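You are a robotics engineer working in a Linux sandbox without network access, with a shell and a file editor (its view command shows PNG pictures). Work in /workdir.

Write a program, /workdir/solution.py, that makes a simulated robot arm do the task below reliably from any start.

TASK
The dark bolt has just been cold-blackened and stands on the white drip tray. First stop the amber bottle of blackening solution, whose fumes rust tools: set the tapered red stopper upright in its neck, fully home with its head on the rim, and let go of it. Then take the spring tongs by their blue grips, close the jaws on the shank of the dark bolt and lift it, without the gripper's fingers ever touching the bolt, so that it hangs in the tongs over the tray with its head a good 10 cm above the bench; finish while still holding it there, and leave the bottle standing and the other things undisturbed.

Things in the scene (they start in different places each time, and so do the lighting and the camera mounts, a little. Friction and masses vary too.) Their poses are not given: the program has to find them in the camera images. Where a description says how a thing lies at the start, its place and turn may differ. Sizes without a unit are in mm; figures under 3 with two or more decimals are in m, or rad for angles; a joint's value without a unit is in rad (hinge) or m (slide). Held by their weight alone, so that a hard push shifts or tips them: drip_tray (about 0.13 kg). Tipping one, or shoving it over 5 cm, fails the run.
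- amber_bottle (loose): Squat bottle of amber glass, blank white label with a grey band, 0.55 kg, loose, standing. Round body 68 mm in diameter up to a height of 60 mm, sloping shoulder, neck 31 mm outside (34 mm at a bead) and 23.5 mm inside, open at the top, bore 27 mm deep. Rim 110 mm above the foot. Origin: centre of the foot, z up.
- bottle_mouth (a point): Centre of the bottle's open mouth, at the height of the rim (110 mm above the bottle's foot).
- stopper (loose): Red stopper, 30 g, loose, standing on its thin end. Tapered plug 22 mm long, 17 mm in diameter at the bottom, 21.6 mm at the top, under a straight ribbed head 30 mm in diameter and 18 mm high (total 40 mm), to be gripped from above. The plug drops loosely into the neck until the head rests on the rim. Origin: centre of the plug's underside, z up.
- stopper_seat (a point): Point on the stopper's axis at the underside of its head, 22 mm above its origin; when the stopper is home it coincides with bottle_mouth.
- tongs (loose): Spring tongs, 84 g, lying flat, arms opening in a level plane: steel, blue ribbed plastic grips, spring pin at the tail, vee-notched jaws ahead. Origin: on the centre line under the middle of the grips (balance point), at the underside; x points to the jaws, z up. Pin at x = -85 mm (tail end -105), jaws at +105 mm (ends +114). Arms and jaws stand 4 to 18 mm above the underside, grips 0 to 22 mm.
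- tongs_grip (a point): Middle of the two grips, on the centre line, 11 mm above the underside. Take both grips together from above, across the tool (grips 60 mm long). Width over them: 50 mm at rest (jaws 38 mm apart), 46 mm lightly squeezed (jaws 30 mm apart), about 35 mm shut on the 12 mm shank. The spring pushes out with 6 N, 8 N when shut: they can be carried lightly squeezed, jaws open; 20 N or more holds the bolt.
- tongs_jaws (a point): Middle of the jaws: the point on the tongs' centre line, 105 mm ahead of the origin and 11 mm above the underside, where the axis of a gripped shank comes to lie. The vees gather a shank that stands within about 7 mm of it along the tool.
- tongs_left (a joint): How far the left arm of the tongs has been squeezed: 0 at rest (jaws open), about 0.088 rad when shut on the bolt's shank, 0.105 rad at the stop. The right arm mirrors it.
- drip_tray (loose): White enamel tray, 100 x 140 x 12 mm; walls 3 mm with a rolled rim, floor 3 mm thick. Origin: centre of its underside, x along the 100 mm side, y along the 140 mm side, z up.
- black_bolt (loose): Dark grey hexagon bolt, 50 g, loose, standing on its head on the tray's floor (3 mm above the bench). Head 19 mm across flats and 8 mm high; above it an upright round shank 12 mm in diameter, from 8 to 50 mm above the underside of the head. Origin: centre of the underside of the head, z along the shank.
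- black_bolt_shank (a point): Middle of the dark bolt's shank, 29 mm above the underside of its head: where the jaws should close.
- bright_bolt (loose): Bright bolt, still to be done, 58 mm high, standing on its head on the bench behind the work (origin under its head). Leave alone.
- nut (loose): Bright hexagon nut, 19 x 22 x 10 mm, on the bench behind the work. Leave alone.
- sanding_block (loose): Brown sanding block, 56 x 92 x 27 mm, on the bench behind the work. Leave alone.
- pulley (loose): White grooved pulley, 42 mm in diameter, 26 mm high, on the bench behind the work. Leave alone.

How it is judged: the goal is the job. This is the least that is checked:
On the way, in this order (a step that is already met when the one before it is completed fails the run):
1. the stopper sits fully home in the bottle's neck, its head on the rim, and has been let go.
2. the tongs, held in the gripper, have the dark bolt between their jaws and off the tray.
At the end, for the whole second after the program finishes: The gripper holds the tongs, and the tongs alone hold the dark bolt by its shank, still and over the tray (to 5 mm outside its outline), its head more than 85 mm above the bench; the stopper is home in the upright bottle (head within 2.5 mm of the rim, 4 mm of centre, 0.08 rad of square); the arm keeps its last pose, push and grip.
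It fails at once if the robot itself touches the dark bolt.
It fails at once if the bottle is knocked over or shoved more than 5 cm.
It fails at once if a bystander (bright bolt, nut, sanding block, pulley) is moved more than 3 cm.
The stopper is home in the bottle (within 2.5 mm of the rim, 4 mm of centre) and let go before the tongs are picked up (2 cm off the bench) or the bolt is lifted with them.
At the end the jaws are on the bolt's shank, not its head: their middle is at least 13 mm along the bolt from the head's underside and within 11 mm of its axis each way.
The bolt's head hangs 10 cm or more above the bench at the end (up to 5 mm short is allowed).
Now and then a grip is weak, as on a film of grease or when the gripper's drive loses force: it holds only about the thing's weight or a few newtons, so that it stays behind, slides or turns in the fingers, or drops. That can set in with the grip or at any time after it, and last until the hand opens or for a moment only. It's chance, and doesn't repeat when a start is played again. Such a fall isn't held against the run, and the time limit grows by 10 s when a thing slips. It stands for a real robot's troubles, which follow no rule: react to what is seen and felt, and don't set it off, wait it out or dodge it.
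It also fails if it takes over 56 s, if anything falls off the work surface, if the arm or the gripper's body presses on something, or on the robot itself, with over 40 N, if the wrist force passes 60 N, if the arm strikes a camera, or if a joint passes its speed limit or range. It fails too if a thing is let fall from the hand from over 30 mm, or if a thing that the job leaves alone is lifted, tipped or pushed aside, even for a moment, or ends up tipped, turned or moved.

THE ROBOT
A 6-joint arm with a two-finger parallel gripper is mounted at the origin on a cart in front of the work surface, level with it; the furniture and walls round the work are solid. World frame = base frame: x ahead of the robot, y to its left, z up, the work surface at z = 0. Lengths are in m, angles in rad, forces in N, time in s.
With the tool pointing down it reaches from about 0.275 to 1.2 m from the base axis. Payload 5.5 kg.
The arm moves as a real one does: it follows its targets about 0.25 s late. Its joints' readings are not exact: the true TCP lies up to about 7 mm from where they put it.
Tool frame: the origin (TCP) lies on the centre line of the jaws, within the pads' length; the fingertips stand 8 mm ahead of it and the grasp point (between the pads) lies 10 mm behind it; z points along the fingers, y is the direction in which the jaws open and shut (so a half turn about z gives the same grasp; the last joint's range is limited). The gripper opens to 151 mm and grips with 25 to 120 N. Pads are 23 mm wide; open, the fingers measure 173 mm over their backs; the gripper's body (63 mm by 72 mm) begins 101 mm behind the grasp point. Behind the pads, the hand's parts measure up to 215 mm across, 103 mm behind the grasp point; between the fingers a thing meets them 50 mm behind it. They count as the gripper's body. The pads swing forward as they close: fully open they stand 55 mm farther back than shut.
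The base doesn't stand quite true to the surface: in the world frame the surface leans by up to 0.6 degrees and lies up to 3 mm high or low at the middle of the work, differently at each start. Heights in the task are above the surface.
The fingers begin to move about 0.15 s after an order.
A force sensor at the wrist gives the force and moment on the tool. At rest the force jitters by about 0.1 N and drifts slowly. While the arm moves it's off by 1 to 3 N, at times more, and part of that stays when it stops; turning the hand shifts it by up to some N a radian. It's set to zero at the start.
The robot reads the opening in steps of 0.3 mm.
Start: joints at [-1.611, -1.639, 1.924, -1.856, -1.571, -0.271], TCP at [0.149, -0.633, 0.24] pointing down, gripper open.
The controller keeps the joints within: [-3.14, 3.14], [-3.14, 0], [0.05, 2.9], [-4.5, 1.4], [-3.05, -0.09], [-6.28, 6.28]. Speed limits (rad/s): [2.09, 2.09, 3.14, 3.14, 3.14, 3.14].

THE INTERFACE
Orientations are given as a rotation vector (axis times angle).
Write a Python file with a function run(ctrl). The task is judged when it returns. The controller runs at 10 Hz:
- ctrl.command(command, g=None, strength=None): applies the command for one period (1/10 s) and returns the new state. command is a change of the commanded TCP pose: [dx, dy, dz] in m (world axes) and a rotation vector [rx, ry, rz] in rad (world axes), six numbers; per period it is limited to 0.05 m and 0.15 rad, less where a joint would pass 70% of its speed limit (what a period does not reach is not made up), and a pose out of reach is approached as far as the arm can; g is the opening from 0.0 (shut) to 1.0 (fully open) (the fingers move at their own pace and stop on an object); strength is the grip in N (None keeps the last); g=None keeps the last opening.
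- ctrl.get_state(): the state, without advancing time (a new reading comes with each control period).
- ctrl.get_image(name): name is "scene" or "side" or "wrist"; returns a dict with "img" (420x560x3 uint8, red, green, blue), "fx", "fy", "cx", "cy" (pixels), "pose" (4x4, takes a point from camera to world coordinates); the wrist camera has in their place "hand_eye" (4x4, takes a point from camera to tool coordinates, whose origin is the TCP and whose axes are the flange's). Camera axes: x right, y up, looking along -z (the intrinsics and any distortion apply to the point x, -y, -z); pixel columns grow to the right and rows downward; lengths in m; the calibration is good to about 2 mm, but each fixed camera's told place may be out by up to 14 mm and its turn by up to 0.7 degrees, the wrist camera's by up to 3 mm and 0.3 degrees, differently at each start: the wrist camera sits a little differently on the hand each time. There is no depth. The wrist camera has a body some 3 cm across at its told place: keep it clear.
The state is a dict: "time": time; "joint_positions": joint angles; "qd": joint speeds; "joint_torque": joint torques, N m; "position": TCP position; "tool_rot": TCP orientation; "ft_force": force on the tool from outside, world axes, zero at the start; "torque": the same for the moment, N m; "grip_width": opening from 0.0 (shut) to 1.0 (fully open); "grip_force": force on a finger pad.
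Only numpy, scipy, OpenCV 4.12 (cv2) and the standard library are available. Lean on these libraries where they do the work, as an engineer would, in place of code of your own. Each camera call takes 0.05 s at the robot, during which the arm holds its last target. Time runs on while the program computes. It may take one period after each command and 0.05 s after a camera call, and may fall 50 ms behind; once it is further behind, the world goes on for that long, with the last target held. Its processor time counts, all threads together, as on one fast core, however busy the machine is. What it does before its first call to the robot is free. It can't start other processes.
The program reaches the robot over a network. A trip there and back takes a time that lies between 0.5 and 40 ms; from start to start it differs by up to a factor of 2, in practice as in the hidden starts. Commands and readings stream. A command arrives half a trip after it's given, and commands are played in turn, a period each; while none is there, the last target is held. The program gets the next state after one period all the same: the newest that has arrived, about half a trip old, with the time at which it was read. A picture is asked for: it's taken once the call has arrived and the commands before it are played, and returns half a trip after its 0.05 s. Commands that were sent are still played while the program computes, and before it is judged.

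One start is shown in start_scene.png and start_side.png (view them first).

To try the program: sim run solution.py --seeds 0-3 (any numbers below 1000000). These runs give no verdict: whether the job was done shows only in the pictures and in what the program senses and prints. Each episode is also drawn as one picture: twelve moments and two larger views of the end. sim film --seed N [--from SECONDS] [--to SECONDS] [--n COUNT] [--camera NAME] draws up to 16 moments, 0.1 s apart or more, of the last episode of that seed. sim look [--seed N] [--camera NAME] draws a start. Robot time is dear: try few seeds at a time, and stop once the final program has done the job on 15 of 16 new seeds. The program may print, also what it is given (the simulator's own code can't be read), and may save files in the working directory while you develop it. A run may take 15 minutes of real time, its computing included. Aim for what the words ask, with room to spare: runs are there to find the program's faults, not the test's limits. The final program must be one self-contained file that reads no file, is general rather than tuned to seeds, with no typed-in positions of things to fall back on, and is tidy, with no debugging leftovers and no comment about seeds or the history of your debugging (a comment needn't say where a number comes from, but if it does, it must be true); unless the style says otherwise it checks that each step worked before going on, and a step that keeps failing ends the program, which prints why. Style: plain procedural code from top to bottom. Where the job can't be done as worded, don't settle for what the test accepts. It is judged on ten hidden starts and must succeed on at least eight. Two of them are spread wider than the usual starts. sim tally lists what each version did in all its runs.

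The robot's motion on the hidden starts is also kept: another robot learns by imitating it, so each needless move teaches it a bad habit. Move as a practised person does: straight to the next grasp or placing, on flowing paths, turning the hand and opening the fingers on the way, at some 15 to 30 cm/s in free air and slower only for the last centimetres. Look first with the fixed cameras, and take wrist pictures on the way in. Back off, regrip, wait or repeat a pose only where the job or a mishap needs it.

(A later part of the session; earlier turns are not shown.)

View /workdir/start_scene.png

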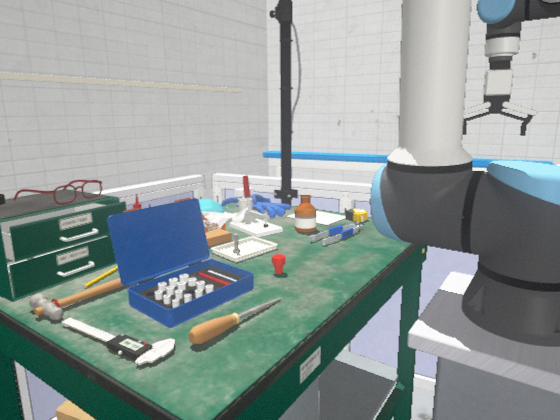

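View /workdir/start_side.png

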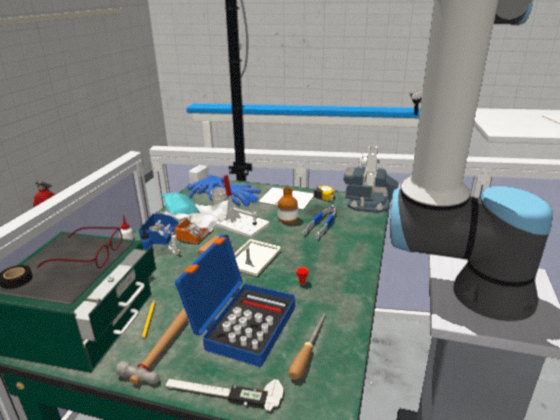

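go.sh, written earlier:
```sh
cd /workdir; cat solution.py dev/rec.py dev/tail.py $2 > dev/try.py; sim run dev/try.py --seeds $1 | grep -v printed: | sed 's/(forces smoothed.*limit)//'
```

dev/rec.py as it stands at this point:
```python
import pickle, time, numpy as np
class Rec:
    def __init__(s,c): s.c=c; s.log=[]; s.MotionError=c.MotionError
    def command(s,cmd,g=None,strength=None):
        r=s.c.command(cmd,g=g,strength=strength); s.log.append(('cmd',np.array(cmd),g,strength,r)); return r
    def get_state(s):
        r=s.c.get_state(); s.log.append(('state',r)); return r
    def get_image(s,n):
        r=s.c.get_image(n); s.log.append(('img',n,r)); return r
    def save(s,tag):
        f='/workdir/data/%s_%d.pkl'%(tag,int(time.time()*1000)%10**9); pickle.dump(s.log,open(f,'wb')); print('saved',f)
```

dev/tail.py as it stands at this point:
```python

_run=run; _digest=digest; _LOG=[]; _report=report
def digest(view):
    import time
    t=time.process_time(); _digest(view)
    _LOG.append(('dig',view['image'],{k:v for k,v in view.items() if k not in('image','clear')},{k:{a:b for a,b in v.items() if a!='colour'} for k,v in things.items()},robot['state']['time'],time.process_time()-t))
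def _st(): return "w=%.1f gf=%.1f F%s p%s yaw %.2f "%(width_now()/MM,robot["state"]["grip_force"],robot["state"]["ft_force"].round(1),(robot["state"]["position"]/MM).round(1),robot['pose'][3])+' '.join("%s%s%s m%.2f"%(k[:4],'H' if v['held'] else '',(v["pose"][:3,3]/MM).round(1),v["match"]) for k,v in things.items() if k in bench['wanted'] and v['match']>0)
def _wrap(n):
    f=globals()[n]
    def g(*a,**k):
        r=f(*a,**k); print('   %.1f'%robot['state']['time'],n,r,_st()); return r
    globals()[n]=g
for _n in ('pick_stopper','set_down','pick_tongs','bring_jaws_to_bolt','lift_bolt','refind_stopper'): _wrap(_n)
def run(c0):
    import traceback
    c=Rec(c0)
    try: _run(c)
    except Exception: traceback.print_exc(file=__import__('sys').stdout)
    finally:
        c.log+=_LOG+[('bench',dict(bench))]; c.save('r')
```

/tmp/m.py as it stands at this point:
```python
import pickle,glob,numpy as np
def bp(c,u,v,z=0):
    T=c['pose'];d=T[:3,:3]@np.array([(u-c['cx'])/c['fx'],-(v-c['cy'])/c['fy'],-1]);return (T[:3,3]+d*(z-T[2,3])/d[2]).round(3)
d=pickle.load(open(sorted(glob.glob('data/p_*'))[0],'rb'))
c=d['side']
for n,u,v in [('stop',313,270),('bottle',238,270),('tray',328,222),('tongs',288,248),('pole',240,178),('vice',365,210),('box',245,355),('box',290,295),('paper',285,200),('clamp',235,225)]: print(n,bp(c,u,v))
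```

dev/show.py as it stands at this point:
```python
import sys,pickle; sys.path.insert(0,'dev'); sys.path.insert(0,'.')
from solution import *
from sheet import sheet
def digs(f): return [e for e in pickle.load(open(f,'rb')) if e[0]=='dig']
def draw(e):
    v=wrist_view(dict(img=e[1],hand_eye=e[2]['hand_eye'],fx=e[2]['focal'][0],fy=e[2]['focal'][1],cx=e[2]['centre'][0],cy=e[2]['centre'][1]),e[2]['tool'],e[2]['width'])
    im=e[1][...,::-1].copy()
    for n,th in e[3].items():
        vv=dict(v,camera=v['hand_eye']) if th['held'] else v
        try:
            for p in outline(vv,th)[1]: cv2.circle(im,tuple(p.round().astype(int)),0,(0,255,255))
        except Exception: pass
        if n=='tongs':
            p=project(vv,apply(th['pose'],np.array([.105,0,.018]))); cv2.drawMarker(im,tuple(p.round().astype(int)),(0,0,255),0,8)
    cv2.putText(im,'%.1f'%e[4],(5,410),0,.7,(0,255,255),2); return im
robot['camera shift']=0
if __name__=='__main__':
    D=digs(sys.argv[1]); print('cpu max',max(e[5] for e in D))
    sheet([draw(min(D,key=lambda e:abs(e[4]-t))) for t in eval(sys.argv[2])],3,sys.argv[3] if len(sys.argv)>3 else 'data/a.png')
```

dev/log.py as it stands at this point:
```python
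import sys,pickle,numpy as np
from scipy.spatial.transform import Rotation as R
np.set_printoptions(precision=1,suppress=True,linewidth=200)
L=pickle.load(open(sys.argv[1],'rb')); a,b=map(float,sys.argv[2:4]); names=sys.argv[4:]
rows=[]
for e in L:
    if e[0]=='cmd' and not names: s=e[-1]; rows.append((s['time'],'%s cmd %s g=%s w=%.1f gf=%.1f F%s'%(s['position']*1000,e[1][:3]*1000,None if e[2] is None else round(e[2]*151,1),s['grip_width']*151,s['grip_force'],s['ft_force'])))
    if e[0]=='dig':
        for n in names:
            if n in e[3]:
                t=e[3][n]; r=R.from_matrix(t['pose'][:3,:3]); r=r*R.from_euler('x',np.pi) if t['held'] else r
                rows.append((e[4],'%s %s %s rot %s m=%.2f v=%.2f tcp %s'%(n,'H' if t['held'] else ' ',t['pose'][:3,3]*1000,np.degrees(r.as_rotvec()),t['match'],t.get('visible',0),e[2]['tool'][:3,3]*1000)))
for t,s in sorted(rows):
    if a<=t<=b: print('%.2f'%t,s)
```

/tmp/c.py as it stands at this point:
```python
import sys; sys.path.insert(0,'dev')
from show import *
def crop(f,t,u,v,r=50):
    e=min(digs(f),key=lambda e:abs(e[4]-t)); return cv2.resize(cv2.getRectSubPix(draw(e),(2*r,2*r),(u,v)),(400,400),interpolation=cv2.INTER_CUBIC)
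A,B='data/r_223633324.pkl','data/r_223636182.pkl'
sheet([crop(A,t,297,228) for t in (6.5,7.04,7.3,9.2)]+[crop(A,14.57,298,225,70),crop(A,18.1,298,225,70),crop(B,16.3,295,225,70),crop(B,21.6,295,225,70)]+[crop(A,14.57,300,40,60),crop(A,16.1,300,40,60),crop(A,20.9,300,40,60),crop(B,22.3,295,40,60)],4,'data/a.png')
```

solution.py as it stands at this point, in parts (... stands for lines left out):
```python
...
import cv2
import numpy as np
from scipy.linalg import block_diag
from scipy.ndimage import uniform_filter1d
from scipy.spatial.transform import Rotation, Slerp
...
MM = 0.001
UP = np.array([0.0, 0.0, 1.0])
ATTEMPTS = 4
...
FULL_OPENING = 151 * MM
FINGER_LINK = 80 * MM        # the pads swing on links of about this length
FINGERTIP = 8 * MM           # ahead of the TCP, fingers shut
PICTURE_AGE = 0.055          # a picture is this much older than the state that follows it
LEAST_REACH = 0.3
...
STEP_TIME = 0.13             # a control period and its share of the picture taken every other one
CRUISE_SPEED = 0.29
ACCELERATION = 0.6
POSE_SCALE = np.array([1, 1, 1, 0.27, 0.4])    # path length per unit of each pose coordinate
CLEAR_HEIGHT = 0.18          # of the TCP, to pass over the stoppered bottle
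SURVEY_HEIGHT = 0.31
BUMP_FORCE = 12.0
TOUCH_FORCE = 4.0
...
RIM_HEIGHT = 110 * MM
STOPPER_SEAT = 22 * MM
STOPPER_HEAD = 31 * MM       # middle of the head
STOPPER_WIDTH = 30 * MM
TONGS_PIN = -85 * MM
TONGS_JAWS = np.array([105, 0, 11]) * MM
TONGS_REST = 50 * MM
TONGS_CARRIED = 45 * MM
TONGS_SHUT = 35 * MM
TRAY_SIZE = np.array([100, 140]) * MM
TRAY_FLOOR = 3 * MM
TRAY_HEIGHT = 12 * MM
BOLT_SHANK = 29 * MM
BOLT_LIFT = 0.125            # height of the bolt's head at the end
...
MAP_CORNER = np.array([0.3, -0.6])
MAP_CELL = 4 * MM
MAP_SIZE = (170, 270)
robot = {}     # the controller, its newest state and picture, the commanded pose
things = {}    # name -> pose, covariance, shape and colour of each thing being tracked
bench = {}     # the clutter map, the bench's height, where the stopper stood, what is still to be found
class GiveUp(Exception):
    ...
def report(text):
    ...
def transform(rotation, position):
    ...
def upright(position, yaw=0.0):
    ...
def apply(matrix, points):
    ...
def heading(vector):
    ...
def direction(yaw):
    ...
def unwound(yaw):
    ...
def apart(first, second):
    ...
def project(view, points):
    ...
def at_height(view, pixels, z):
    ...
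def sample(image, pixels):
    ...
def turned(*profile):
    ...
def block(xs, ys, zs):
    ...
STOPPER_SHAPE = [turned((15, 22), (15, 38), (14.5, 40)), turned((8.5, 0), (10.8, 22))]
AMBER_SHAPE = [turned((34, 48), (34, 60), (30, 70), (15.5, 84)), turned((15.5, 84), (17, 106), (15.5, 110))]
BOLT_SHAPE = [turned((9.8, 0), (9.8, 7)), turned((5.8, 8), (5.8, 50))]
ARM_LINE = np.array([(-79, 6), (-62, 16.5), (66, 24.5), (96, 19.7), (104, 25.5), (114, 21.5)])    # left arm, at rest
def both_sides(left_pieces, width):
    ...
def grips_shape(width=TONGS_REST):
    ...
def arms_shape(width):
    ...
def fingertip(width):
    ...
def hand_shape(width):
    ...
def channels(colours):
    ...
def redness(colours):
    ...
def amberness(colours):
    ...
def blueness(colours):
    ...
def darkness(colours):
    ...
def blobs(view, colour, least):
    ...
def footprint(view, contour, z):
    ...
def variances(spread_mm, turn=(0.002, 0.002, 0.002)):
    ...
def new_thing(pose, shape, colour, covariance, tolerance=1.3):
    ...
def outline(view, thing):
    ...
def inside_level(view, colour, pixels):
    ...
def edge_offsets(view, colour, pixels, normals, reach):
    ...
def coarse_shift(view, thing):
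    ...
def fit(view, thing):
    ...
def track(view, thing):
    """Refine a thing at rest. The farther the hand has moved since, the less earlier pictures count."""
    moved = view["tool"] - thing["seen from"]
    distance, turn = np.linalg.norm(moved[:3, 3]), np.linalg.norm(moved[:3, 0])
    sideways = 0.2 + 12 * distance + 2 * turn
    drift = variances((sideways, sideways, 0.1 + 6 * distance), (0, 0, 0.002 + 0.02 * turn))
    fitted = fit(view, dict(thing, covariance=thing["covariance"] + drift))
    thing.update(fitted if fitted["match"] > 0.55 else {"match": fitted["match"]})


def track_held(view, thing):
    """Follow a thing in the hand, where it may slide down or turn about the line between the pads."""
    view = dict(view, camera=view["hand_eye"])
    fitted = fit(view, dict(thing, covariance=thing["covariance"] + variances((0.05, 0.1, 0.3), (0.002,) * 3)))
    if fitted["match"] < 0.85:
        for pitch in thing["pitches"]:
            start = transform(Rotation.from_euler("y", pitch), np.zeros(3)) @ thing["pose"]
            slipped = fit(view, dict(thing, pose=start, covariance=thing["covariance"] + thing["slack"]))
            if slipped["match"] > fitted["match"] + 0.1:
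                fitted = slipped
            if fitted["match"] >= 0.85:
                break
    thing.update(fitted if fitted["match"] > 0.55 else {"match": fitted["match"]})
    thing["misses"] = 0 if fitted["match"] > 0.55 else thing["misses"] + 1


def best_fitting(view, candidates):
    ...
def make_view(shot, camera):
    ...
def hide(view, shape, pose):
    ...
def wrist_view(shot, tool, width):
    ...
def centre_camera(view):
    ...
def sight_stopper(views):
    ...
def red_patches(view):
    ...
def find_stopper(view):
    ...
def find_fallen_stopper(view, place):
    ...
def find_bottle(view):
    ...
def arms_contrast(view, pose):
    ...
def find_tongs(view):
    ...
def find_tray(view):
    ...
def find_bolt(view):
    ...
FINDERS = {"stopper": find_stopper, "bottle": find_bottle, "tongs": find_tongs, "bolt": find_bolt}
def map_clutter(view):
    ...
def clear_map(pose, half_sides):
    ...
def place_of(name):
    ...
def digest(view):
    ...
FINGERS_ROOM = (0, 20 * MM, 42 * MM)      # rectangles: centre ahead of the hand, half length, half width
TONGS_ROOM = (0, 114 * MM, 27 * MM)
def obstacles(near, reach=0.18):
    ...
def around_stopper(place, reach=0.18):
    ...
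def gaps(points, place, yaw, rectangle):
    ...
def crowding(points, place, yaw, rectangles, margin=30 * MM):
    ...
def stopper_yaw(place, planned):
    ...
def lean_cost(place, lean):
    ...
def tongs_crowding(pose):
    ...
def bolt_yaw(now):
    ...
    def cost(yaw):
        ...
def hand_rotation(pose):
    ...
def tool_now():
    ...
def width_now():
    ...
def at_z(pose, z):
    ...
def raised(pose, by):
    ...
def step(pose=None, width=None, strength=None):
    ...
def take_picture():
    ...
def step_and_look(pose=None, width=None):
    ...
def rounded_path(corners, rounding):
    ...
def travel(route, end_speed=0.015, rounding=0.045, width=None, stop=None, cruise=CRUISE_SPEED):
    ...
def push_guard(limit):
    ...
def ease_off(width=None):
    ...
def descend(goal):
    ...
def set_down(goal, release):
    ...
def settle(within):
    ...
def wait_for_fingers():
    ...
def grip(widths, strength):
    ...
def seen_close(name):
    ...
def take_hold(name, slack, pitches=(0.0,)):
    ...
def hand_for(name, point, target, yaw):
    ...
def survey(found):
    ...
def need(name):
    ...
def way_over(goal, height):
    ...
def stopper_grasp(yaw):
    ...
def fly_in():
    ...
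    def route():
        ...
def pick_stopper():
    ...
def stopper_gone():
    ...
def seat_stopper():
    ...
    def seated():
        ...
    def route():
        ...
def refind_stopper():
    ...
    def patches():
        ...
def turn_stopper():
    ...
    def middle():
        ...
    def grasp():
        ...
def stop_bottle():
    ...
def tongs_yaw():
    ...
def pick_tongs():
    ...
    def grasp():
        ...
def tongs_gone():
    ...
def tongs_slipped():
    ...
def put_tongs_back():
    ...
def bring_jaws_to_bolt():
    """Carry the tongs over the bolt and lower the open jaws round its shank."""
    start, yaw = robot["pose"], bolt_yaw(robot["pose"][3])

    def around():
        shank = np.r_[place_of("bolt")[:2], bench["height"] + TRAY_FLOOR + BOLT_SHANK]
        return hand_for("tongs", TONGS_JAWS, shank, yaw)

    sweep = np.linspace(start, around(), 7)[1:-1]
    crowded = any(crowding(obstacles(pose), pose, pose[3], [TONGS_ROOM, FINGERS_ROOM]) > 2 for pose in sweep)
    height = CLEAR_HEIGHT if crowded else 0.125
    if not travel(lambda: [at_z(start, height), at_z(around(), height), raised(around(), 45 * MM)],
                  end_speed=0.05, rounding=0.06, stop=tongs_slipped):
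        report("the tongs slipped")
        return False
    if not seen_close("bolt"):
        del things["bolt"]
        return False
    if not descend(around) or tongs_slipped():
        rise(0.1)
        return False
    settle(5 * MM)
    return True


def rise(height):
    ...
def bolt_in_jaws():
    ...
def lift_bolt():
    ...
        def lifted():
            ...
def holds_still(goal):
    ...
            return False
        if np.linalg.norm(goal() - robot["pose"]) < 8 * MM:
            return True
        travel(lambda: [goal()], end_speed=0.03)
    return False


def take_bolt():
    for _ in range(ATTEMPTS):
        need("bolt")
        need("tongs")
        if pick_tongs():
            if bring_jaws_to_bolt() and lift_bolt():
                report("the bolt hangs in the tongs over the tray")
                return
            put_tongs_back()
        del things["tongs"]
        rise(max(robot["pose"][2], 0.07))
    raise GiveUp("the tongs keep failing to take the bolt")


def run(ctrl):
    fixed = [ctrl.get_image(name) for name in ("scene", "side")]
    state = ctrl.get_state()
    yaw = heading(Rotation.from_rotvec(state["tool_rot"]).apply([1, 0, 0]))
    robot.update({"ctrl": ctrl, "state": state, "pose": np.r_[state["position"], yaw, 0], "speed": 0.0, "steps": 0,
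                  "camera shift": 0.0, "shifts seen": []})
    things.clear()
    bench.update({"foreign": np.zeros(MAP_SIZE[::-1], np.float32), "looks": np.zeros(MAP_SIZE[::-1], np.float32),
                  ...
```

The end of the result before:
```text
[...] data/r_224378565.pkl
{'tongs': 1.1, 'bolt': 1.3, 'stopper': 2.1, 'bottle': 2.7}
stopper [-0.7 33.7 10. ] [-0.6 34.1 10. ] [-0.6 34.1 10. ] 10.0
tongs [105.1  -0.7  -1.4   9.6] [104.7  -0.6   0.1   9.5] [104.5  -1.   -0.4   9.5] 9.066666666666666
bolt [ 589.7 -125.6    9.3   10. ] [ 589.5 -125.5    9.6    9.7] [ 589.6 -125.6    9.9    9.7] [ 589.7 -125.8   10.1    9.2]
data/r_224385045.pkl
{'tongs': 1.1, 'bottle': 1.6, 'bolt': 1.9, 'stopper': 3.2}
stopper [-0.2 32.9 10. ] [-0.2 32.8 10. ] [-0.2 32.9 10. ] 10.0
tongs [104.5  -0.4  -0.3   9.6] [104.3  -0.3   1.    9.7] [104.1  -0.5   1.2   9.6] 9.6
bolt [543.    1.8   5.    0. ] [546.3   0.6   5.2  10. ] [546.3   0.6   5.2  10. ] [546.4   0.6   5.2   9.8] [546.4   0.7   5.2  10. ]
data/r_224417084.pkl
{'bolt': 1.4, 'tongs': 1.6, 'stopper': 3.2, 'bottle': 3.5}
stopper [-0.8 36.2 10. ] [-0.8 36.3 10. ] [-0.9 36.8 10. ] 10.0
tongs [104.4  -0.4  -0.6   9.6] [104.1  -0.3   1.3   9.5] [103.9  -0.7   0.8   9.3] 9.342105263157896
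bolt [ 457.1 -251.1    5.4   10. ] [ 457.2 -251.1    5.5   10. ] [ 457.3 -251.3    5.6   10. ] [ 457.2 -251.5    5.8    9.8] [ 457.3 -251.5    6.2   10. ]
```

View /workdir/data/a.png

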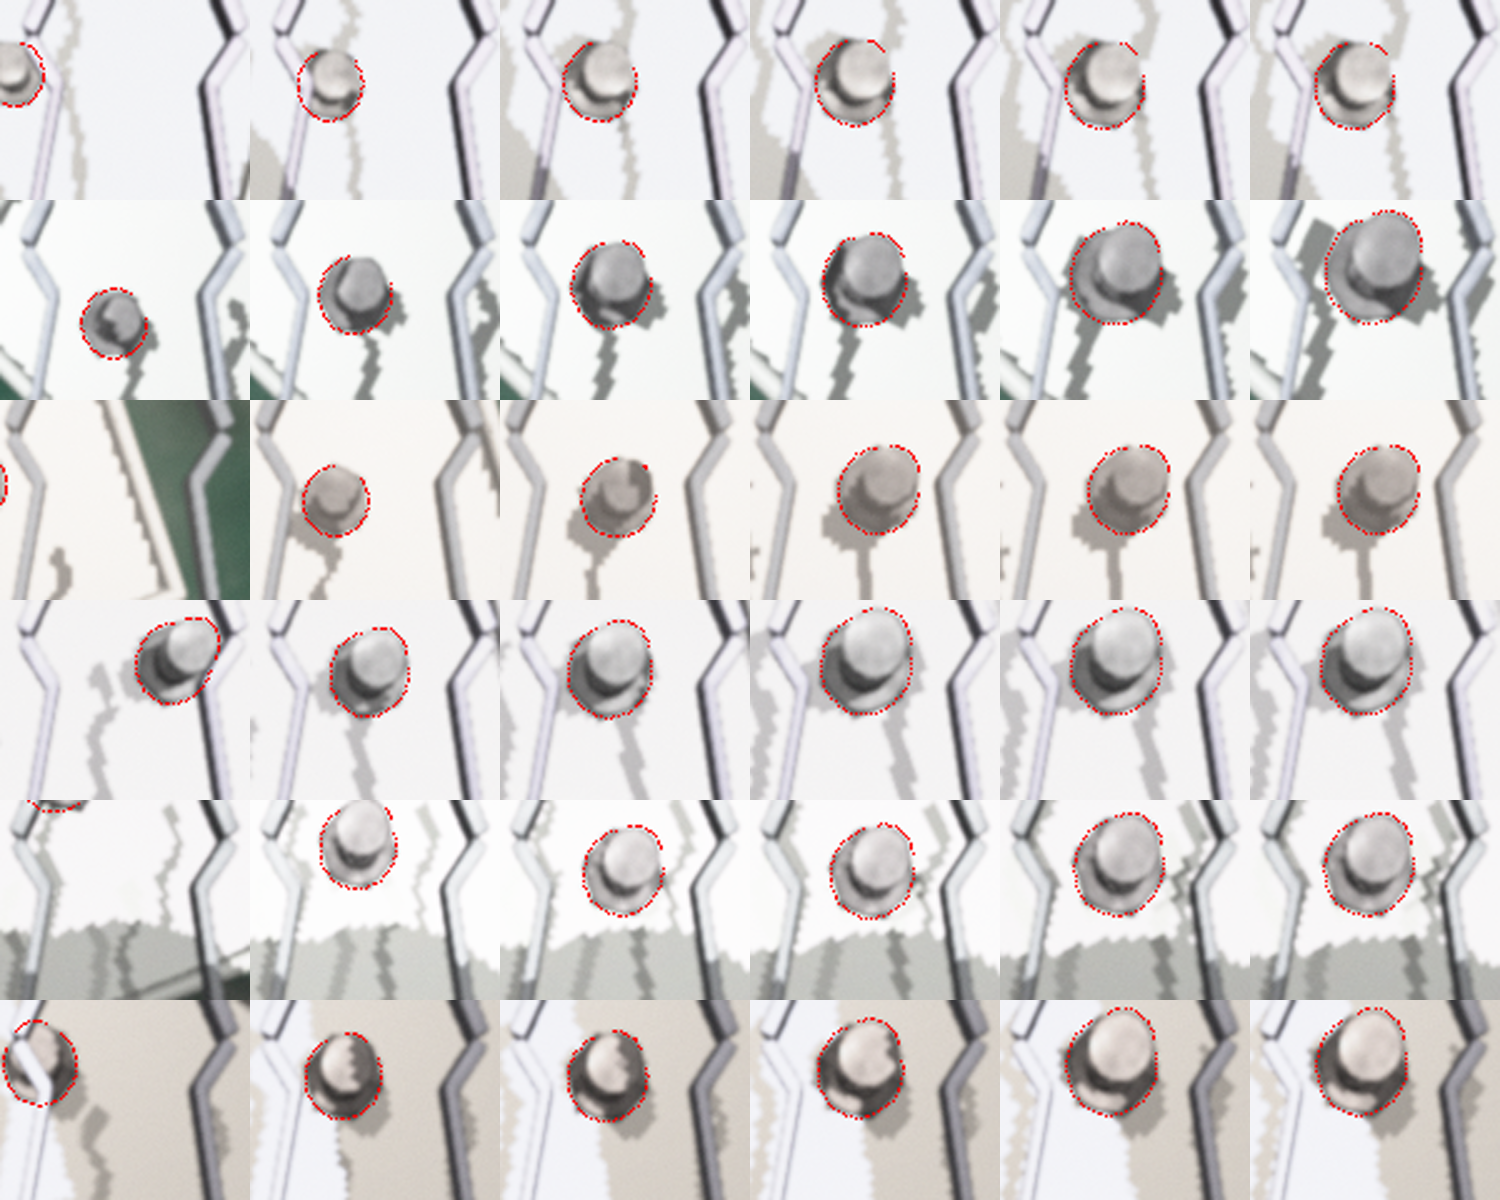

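```bash
cd /workdir; cat > dev/ed.py <<'E'
s=open('/workdir/solution.py').read()
def rep(a,b):
    global s
    assert s.count(a)==1,(s.count(a),a); s=s.replace(a,b)
def between(a,b,new):
    global s
    i=s.index(a); j=s.index(b,i); s=s[:i]+new+s[j:]
def save(): open('/workdir/solution.py','w').write(s)
E
cd dev; python3 - <<'E'
from ed import *
rep('''    thing.update(fitted if fitted["match"] > 0.55 else {"match": fitted["match"]})


def track_held''','''    if fitted["match"] > 0.55 and fitted["visible"] > 0.35:
        thing.update(fitted)
    else:
        # In plain view and yet not matched: it is looked for more widely next time.
        doubt = variances((4, 4, 0), (0, 0, 0)) if fitted["visible"] > 0.8 else 0
        thing.update(match=0.0, covariance=thing["covariance"] + doubt)


def track_held''')
between('def take_bolt','def run(','''def take_bolt():
    for _ in range(ATTEMPTS):
        need("bolt")
        need("tongs")
        if things["tongs"]["held"] or pick_tongs():
            if bring_jaws_to_bolt() and lift_bolt():
                report("the bolt hangs in the tongs over the tray")
                return
            if "bolt" not in things and not tongs_slipped():
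                continue
            put_tongs_back()
        del things["tongs"]
        rise(max(robot["pose"][2], 0.07))
    raise GiveUp("the tongs keep failing to take the bolt")


''')
rep('''    if not travel(lambda: [at_z(start, height), at_z(around(), height), raised''','''    if not travel(lambda: [at_z(start, max(start[2], height)), at_z(around(), height), raised''')
save()
E
cd ..; python3 - <<'E'
s=open('dev/rec.py').read()
s=s[:s.index('    def save')]+'''    def save(s,tag):
        f='/workdir/data/%s_%d.pkl'%(tag,int(time.time()*1000)%10**9); n=0; part=[]; k=0
        for e in s.log:
            part.append(e); n+=e[0]=='img'
            if n==85 and e[0]=='img': pickle.dump(part,open(f+('.%d'%k if k else ''),'wb')); part=[]; n=0; k+=1
        pickle.dump(part,open(f+('.%d'%k if k else ''),'wb')); print('saved',f)
'''
open('dev/rec.py','w').write(s)
t=open('dev/tail.py').read().replace("_LOG.append(('dig',view['image']","robot['ctrl'].log.append(('dig',view['image']").replace("_LOG+","")
t=t.replace("except Exception: traceback.print_exc(file=__import__('sys').stdout)","except Exception: print(traceback.format_exc()[-900:])")
open('dev/tail.py','w').write(t)
open('dev/ld.py','w').write('''import pickle,glob
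def ld(f): return [e for p in sorted(glob.glob(f+'*')) for e in pickle.load(open(p,'rb'))]
''')
for f,a,b in (('dev/show.py',"pickle.load(open(f,'rb'))","ld(f)"),('dev/replay.py',"pickle.load(open(f,'rb'))","ld(f)"),('dev/log.py',"pickle.load(open(sys.argv[1],'rb'))","ld(sys.argv[1])")):
    t=open(f).read().replace(a,b); open(f,'w').write("import sys; sys.path.insert(0,'dev')\nfrom ld import ld\n"+t)
E
bash dev/go.sh 9-14
```

```text
seed 9: ran (21.26 s, 0.05 s of it while the program computed)
  peaks : {'wrist_N': 14.46, 'joint_speed': 0.35}
       7.2 pick_stopper True w=28.2 gf=24.7 F[-3.1  0.6  9.9] p[524.8  27.   33. ] yaw -2.04 bolt[657.9 -10.7   5. ] m1.00 stopH[ 0.1  0.  32. ] m1.00
       11.5 set_down True w=50.0 gf=0.0 F[-0.2 -0.4  0. ] p[ 464.8 -315.3  122.9] yaw -1.25 bott[ 464.5 -314.9    3.5] m1.00 bolt[656.8 -12.    4.2] m1.00 stopH[-0.4  0.2 32.2] m1.00
     11.6 s: the stopper is home
       14.7 pick_tongs True w=45.3 gf=7.2 F[-1.8  1.  13.3] p[ 487.5 -204.4   15.5] yaw -0.46 tongH[-0.9 -0.  10.8] m0.97
       17.6 bring_jaws_to_bolt True w=45.3 gf=5.9 F[-0.1 -0.1 -1. ] p[569.   42.9  40.4] yaw -0.54 tongH[-1.2  0.  12.5] m0.96 bolt[658.1 -10.5   5.1] m1.00
       19.9 lift_bolt True w=32.7 gf=42.2 F[-0.1 -0.3 -1.9] p[569.   42.7 156.6] yaw -0.54 tongH[-1.4 -0.  11.7] m0.95
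     19.9 s: the bolt hangs in the tongs over the tray
    saved /workdir/data/r_224805679.pkl
seed 10: ran (21.79 s)
  peaks : {'wrist_N': 18.29, 'joint_speed': 0.4}
       7.8 pick_stopper True w=28.2 gf=24.8 F[-3.2 -0.3  9.6] p[441.7 105.4  35.8] yaw -0.82 stopH[-0.3  0.  32. ] m0.91 bott[519.3  72.3   5.4] m1.00
       11.8 set_down True w=50.0 gf=0.0 F[-0.2 -0.2  0.1] p[517.9  71.  123.5] yaw 0.14 stopH[ 0.2  0.2 31.6] m1.00 bott[518.1  70.9   5.6] m1.00
     11.9 s: the stopper is home
       15.8 pick_tongs True w=45.3 gf=7.5 F[-0.4  2.5 15.2] p[ 385.9 -245.7   16.1] yaw 1.09 tongH[ 0.3 -0.  11.2] m0.97
       18.2 bring_jaws_to_bolt True w=45.3 gf=6.0 F[-0.2 -0.4 -1.2] p[ 464.2 -231.2   42.2] yaw 0.76 tongH[-1.2  0.  12.7] m0.97 bolt[ 539.6 -159.8    4.4] m1.00
       20.5 lift_bolt True w=33.0 gf=42.4 F[ 0.  -0.4 -1.2] p[ 464.8 -231.6  158.5] yaw 0.76 tongH[-1.4 -0.  12.2] m0.97
     20.5 s: the bolt hangs in the tongs over the tray
    saved /workdir/data/r_224745992.pkl
seed 11: ran (20.7 s, 0.07 s of it while the program computed)
  peaks : {'wrist_N': 24.37, 'joint_speed': 0.3}
       6.9 pick_stopper True w=28.2 gf=24.7 F[-2.7  0.3 10.4] p[439.9  79.   30.8] yaw -0.99 stopH[-0.4  0.  32.3] m0.98 bott[559.7  62.8  -1.8] m0.87
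       10.4 set_down True w=50.0 gf=0.0 F[0.1 0.2 0.4] p[559.3  62.9 119.4] yaw -1.45 stopH[-0.2  0.1 32.3] m1.00 bott[559.1  63.1  -0.6] m1.00
     10.5 s: the stopper is home
       13.8 pick_tongs True w=45.3 gf=7.4 F[-1.9  1.4 14.5] p[ 436.6 -102.5   10.4] yaw -1.91 bolt[ 562.3 -113.6    2.4] m1.00 tongH[-0.3  0.  11.1] m0.97
       17.0 bring_jaws_to_bolt True w=45.3 gf=6.1 F[ 0.4 -0.3 -0.9] p[481.3 -45.4  36.7] yaw -0.72 bolt[ 559.7 -114.1    1.5] m1.00 tongH[-1.1  0.1 12.7] m0.95
       19.3 lift_bolt True w=33.0 gf=42.3 F[ 0.7  0.1 -0.9] p[481.5 -45.7 153. ] yaw -0.72 tongH[-1.2  0.  12.2] m0.93
     19.3 s: the bolt hangs in the tongs over the tray
    saved /workdir/data/r_224775060.pkl
seed 12: ran (22.12 s, 0.13 s of it while the program computed)
  peaks : {'wrist_N': 16.0, 'joint_speed': 0.39}
       5.7 pick_stopper True w=28.2 gf=24.4 F[-3.7  1.2 10.4] p[541.3  -7.   36. ] yaw -1.86 stopH[ 0.  0. 32.] m0.98 bolt[671.   23.8   5.6] m1.00
       9.9 set_down True w=50.0 gf=0.0 F[-0.7 -0.4  0.3] p[ 469.5 -279.4  125.1] yaw -0.74 bott[ 469.5 -279.4    4.7] m1.00 stopH[-0.  -0.  32.3] m1.00
     10.0 s: the stopper is home
     13.0 s: the hand ran into something
       13.0 pick_tongs False w=65.9 gf=1.8 F[-0.2  2.   4.6] p[ 447.5 -195.1   20.4] yaw 0.38 tong[ 447.5 -194.8    6.4] m0.96
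       15.0 pick_tongs True w=45.3 gf=7.6 F[-3.   1.6 16.8] p[ 448.4 -195.5   17.7] yaw 0.38 tongH[-0.4 -0.  11.2] m0.97
       18.4 bring_jaws_to_bolt True w=45.3 gf=5.9 F[-0.2  0.4 -0.7] p[604.8 -58.6  43.4] yaw 0.91 bolt[668.9  23.5   5.9] m0.90 tongH[-1.1  0.1 13.7] m0.96
       20.7 lift_bolt True w=32.7 gf=41.8 F[-0.4  0.4 -1.6] p[605.1 -58.5 160.5] yaw 0.91 tongH[-1.2  0.  13. ] m0.95
     20.7 s: the bolt hangs in the tongs over the tray
    saved /workdir/data/r_224742860.pkl
seed 13: ran (21.89 s)
  peaks : {'wrist_N': 26.06, 'joint_speed': 0.38}
       6.5 pick_stopper True w=28.2 gf=24.6 F[-2.5  1.6 10.3] p[552.5  11.4  35.2] yaw -1.86 bolt[649.1  28.5   3.8] m1.00 stopH[ 0.2  0.  31.2] m0.98
       11.0 set_down True w=50.0 gf=0.0 F[0.9 0.3 0.1] p[ 523.8 -302.3  122.5] yaw -0.66 bott[ 524.1 -302.6    3.5] m1.00 stopH[ 0.4  0.  31.3] m1.00
     11.1 s: the stopper is home
       15.2 pick_tongs True w=45.3 gf=7.8 F[-1.   2.1 16.1] p[ 431.4 -115.    18. ] yaw 1.02 tongH[ 0.  -0.  11.2] m0.97
       18.2 bring_jaws_to_bolt True w=45.3 gf=5.9 F[ 0.5 -0.2 -1. ] p[599.6 -64.9  43.9] yaw 1.09 bolt[647.5  27.4   3.7] m0.94 tongH[-1.1  0.1 14.1] m0.95
       20.6 lift_bolt True w=32.7 gf=41.9 F[ 1.4 -0.1 -1.6] p[600.1 -65.  161.2] yaw 1.09 tongH[-1.3 -0.1 13.5] m0.93
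     20.6 s: the bolt hangs in the tongs over the tray
    saved /workdir/data/r_224819214.pkl
seed 14: ran (21.46 s)
  peaks : {'wrist_N': 18.53, 'joint_speed': 0.29}
       6.4 pick_stopper True w=28.2 gf=24.4 F[-4.6  1.1 13.4] p[492.4  41.8  33.6] yaw -1.69 stopH[-0.   0.  32.1] m0.89
       10.2 set_down True w=50.0 gf=0.0 F[-0.1  0.2 -0.3] p[ 570.6 -244.2  123.6] yaw -1.82 bott[ 570.5 -244.3    3.1] m1.00 stopH[ 0.1  0.1 32.2] m1.00
     10.3 s: the stopper is home
       13.1 pick_tongs True w=45.3 gf=7.5 F[-2.2  2.3 15.6] p[ 501.1 -170.4   15. ] yaw -1.95 tongH[-0.1  0.  11.1] m0.97
       17.8 bring_jaws_to_bolt True w=45.3 gf=6.0 F[-0.8  0.7 -1.2] p[576.    3.1  41.2] yaw 0.22 tongH[-0.9  0.1 13.4] m0.96 bolt[677.8  25.4   4. ] m1.00
       20.1 lift_bolt True w=32.7 gf=42.4 F[-0.1  0.2 -1.5] p[576.2   2.8 157.4] yaw 0.22 tongH[-1.  -0.1 12.6] m0.99
     20.1 s: the bolt hangs in the tongs over the tray
    saved /workdir/data/r_224815423.pkl
seed 9 drawn, picture: /workdir/pics/film_17_9.png
seed 10 drawn, picture: /workdir/pics/film_17_10.png
seed 11 drawn, picture: /workdir/pics/film_17_11.png
seed 12 drawn, picture: /workdir/pics/film_17_12.png
seed 13 drawn, picture: /workdir/pics/film_17_13.png
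seed 14 drawn, picture: /workdir/pics/film_17_14.png
6 run
```

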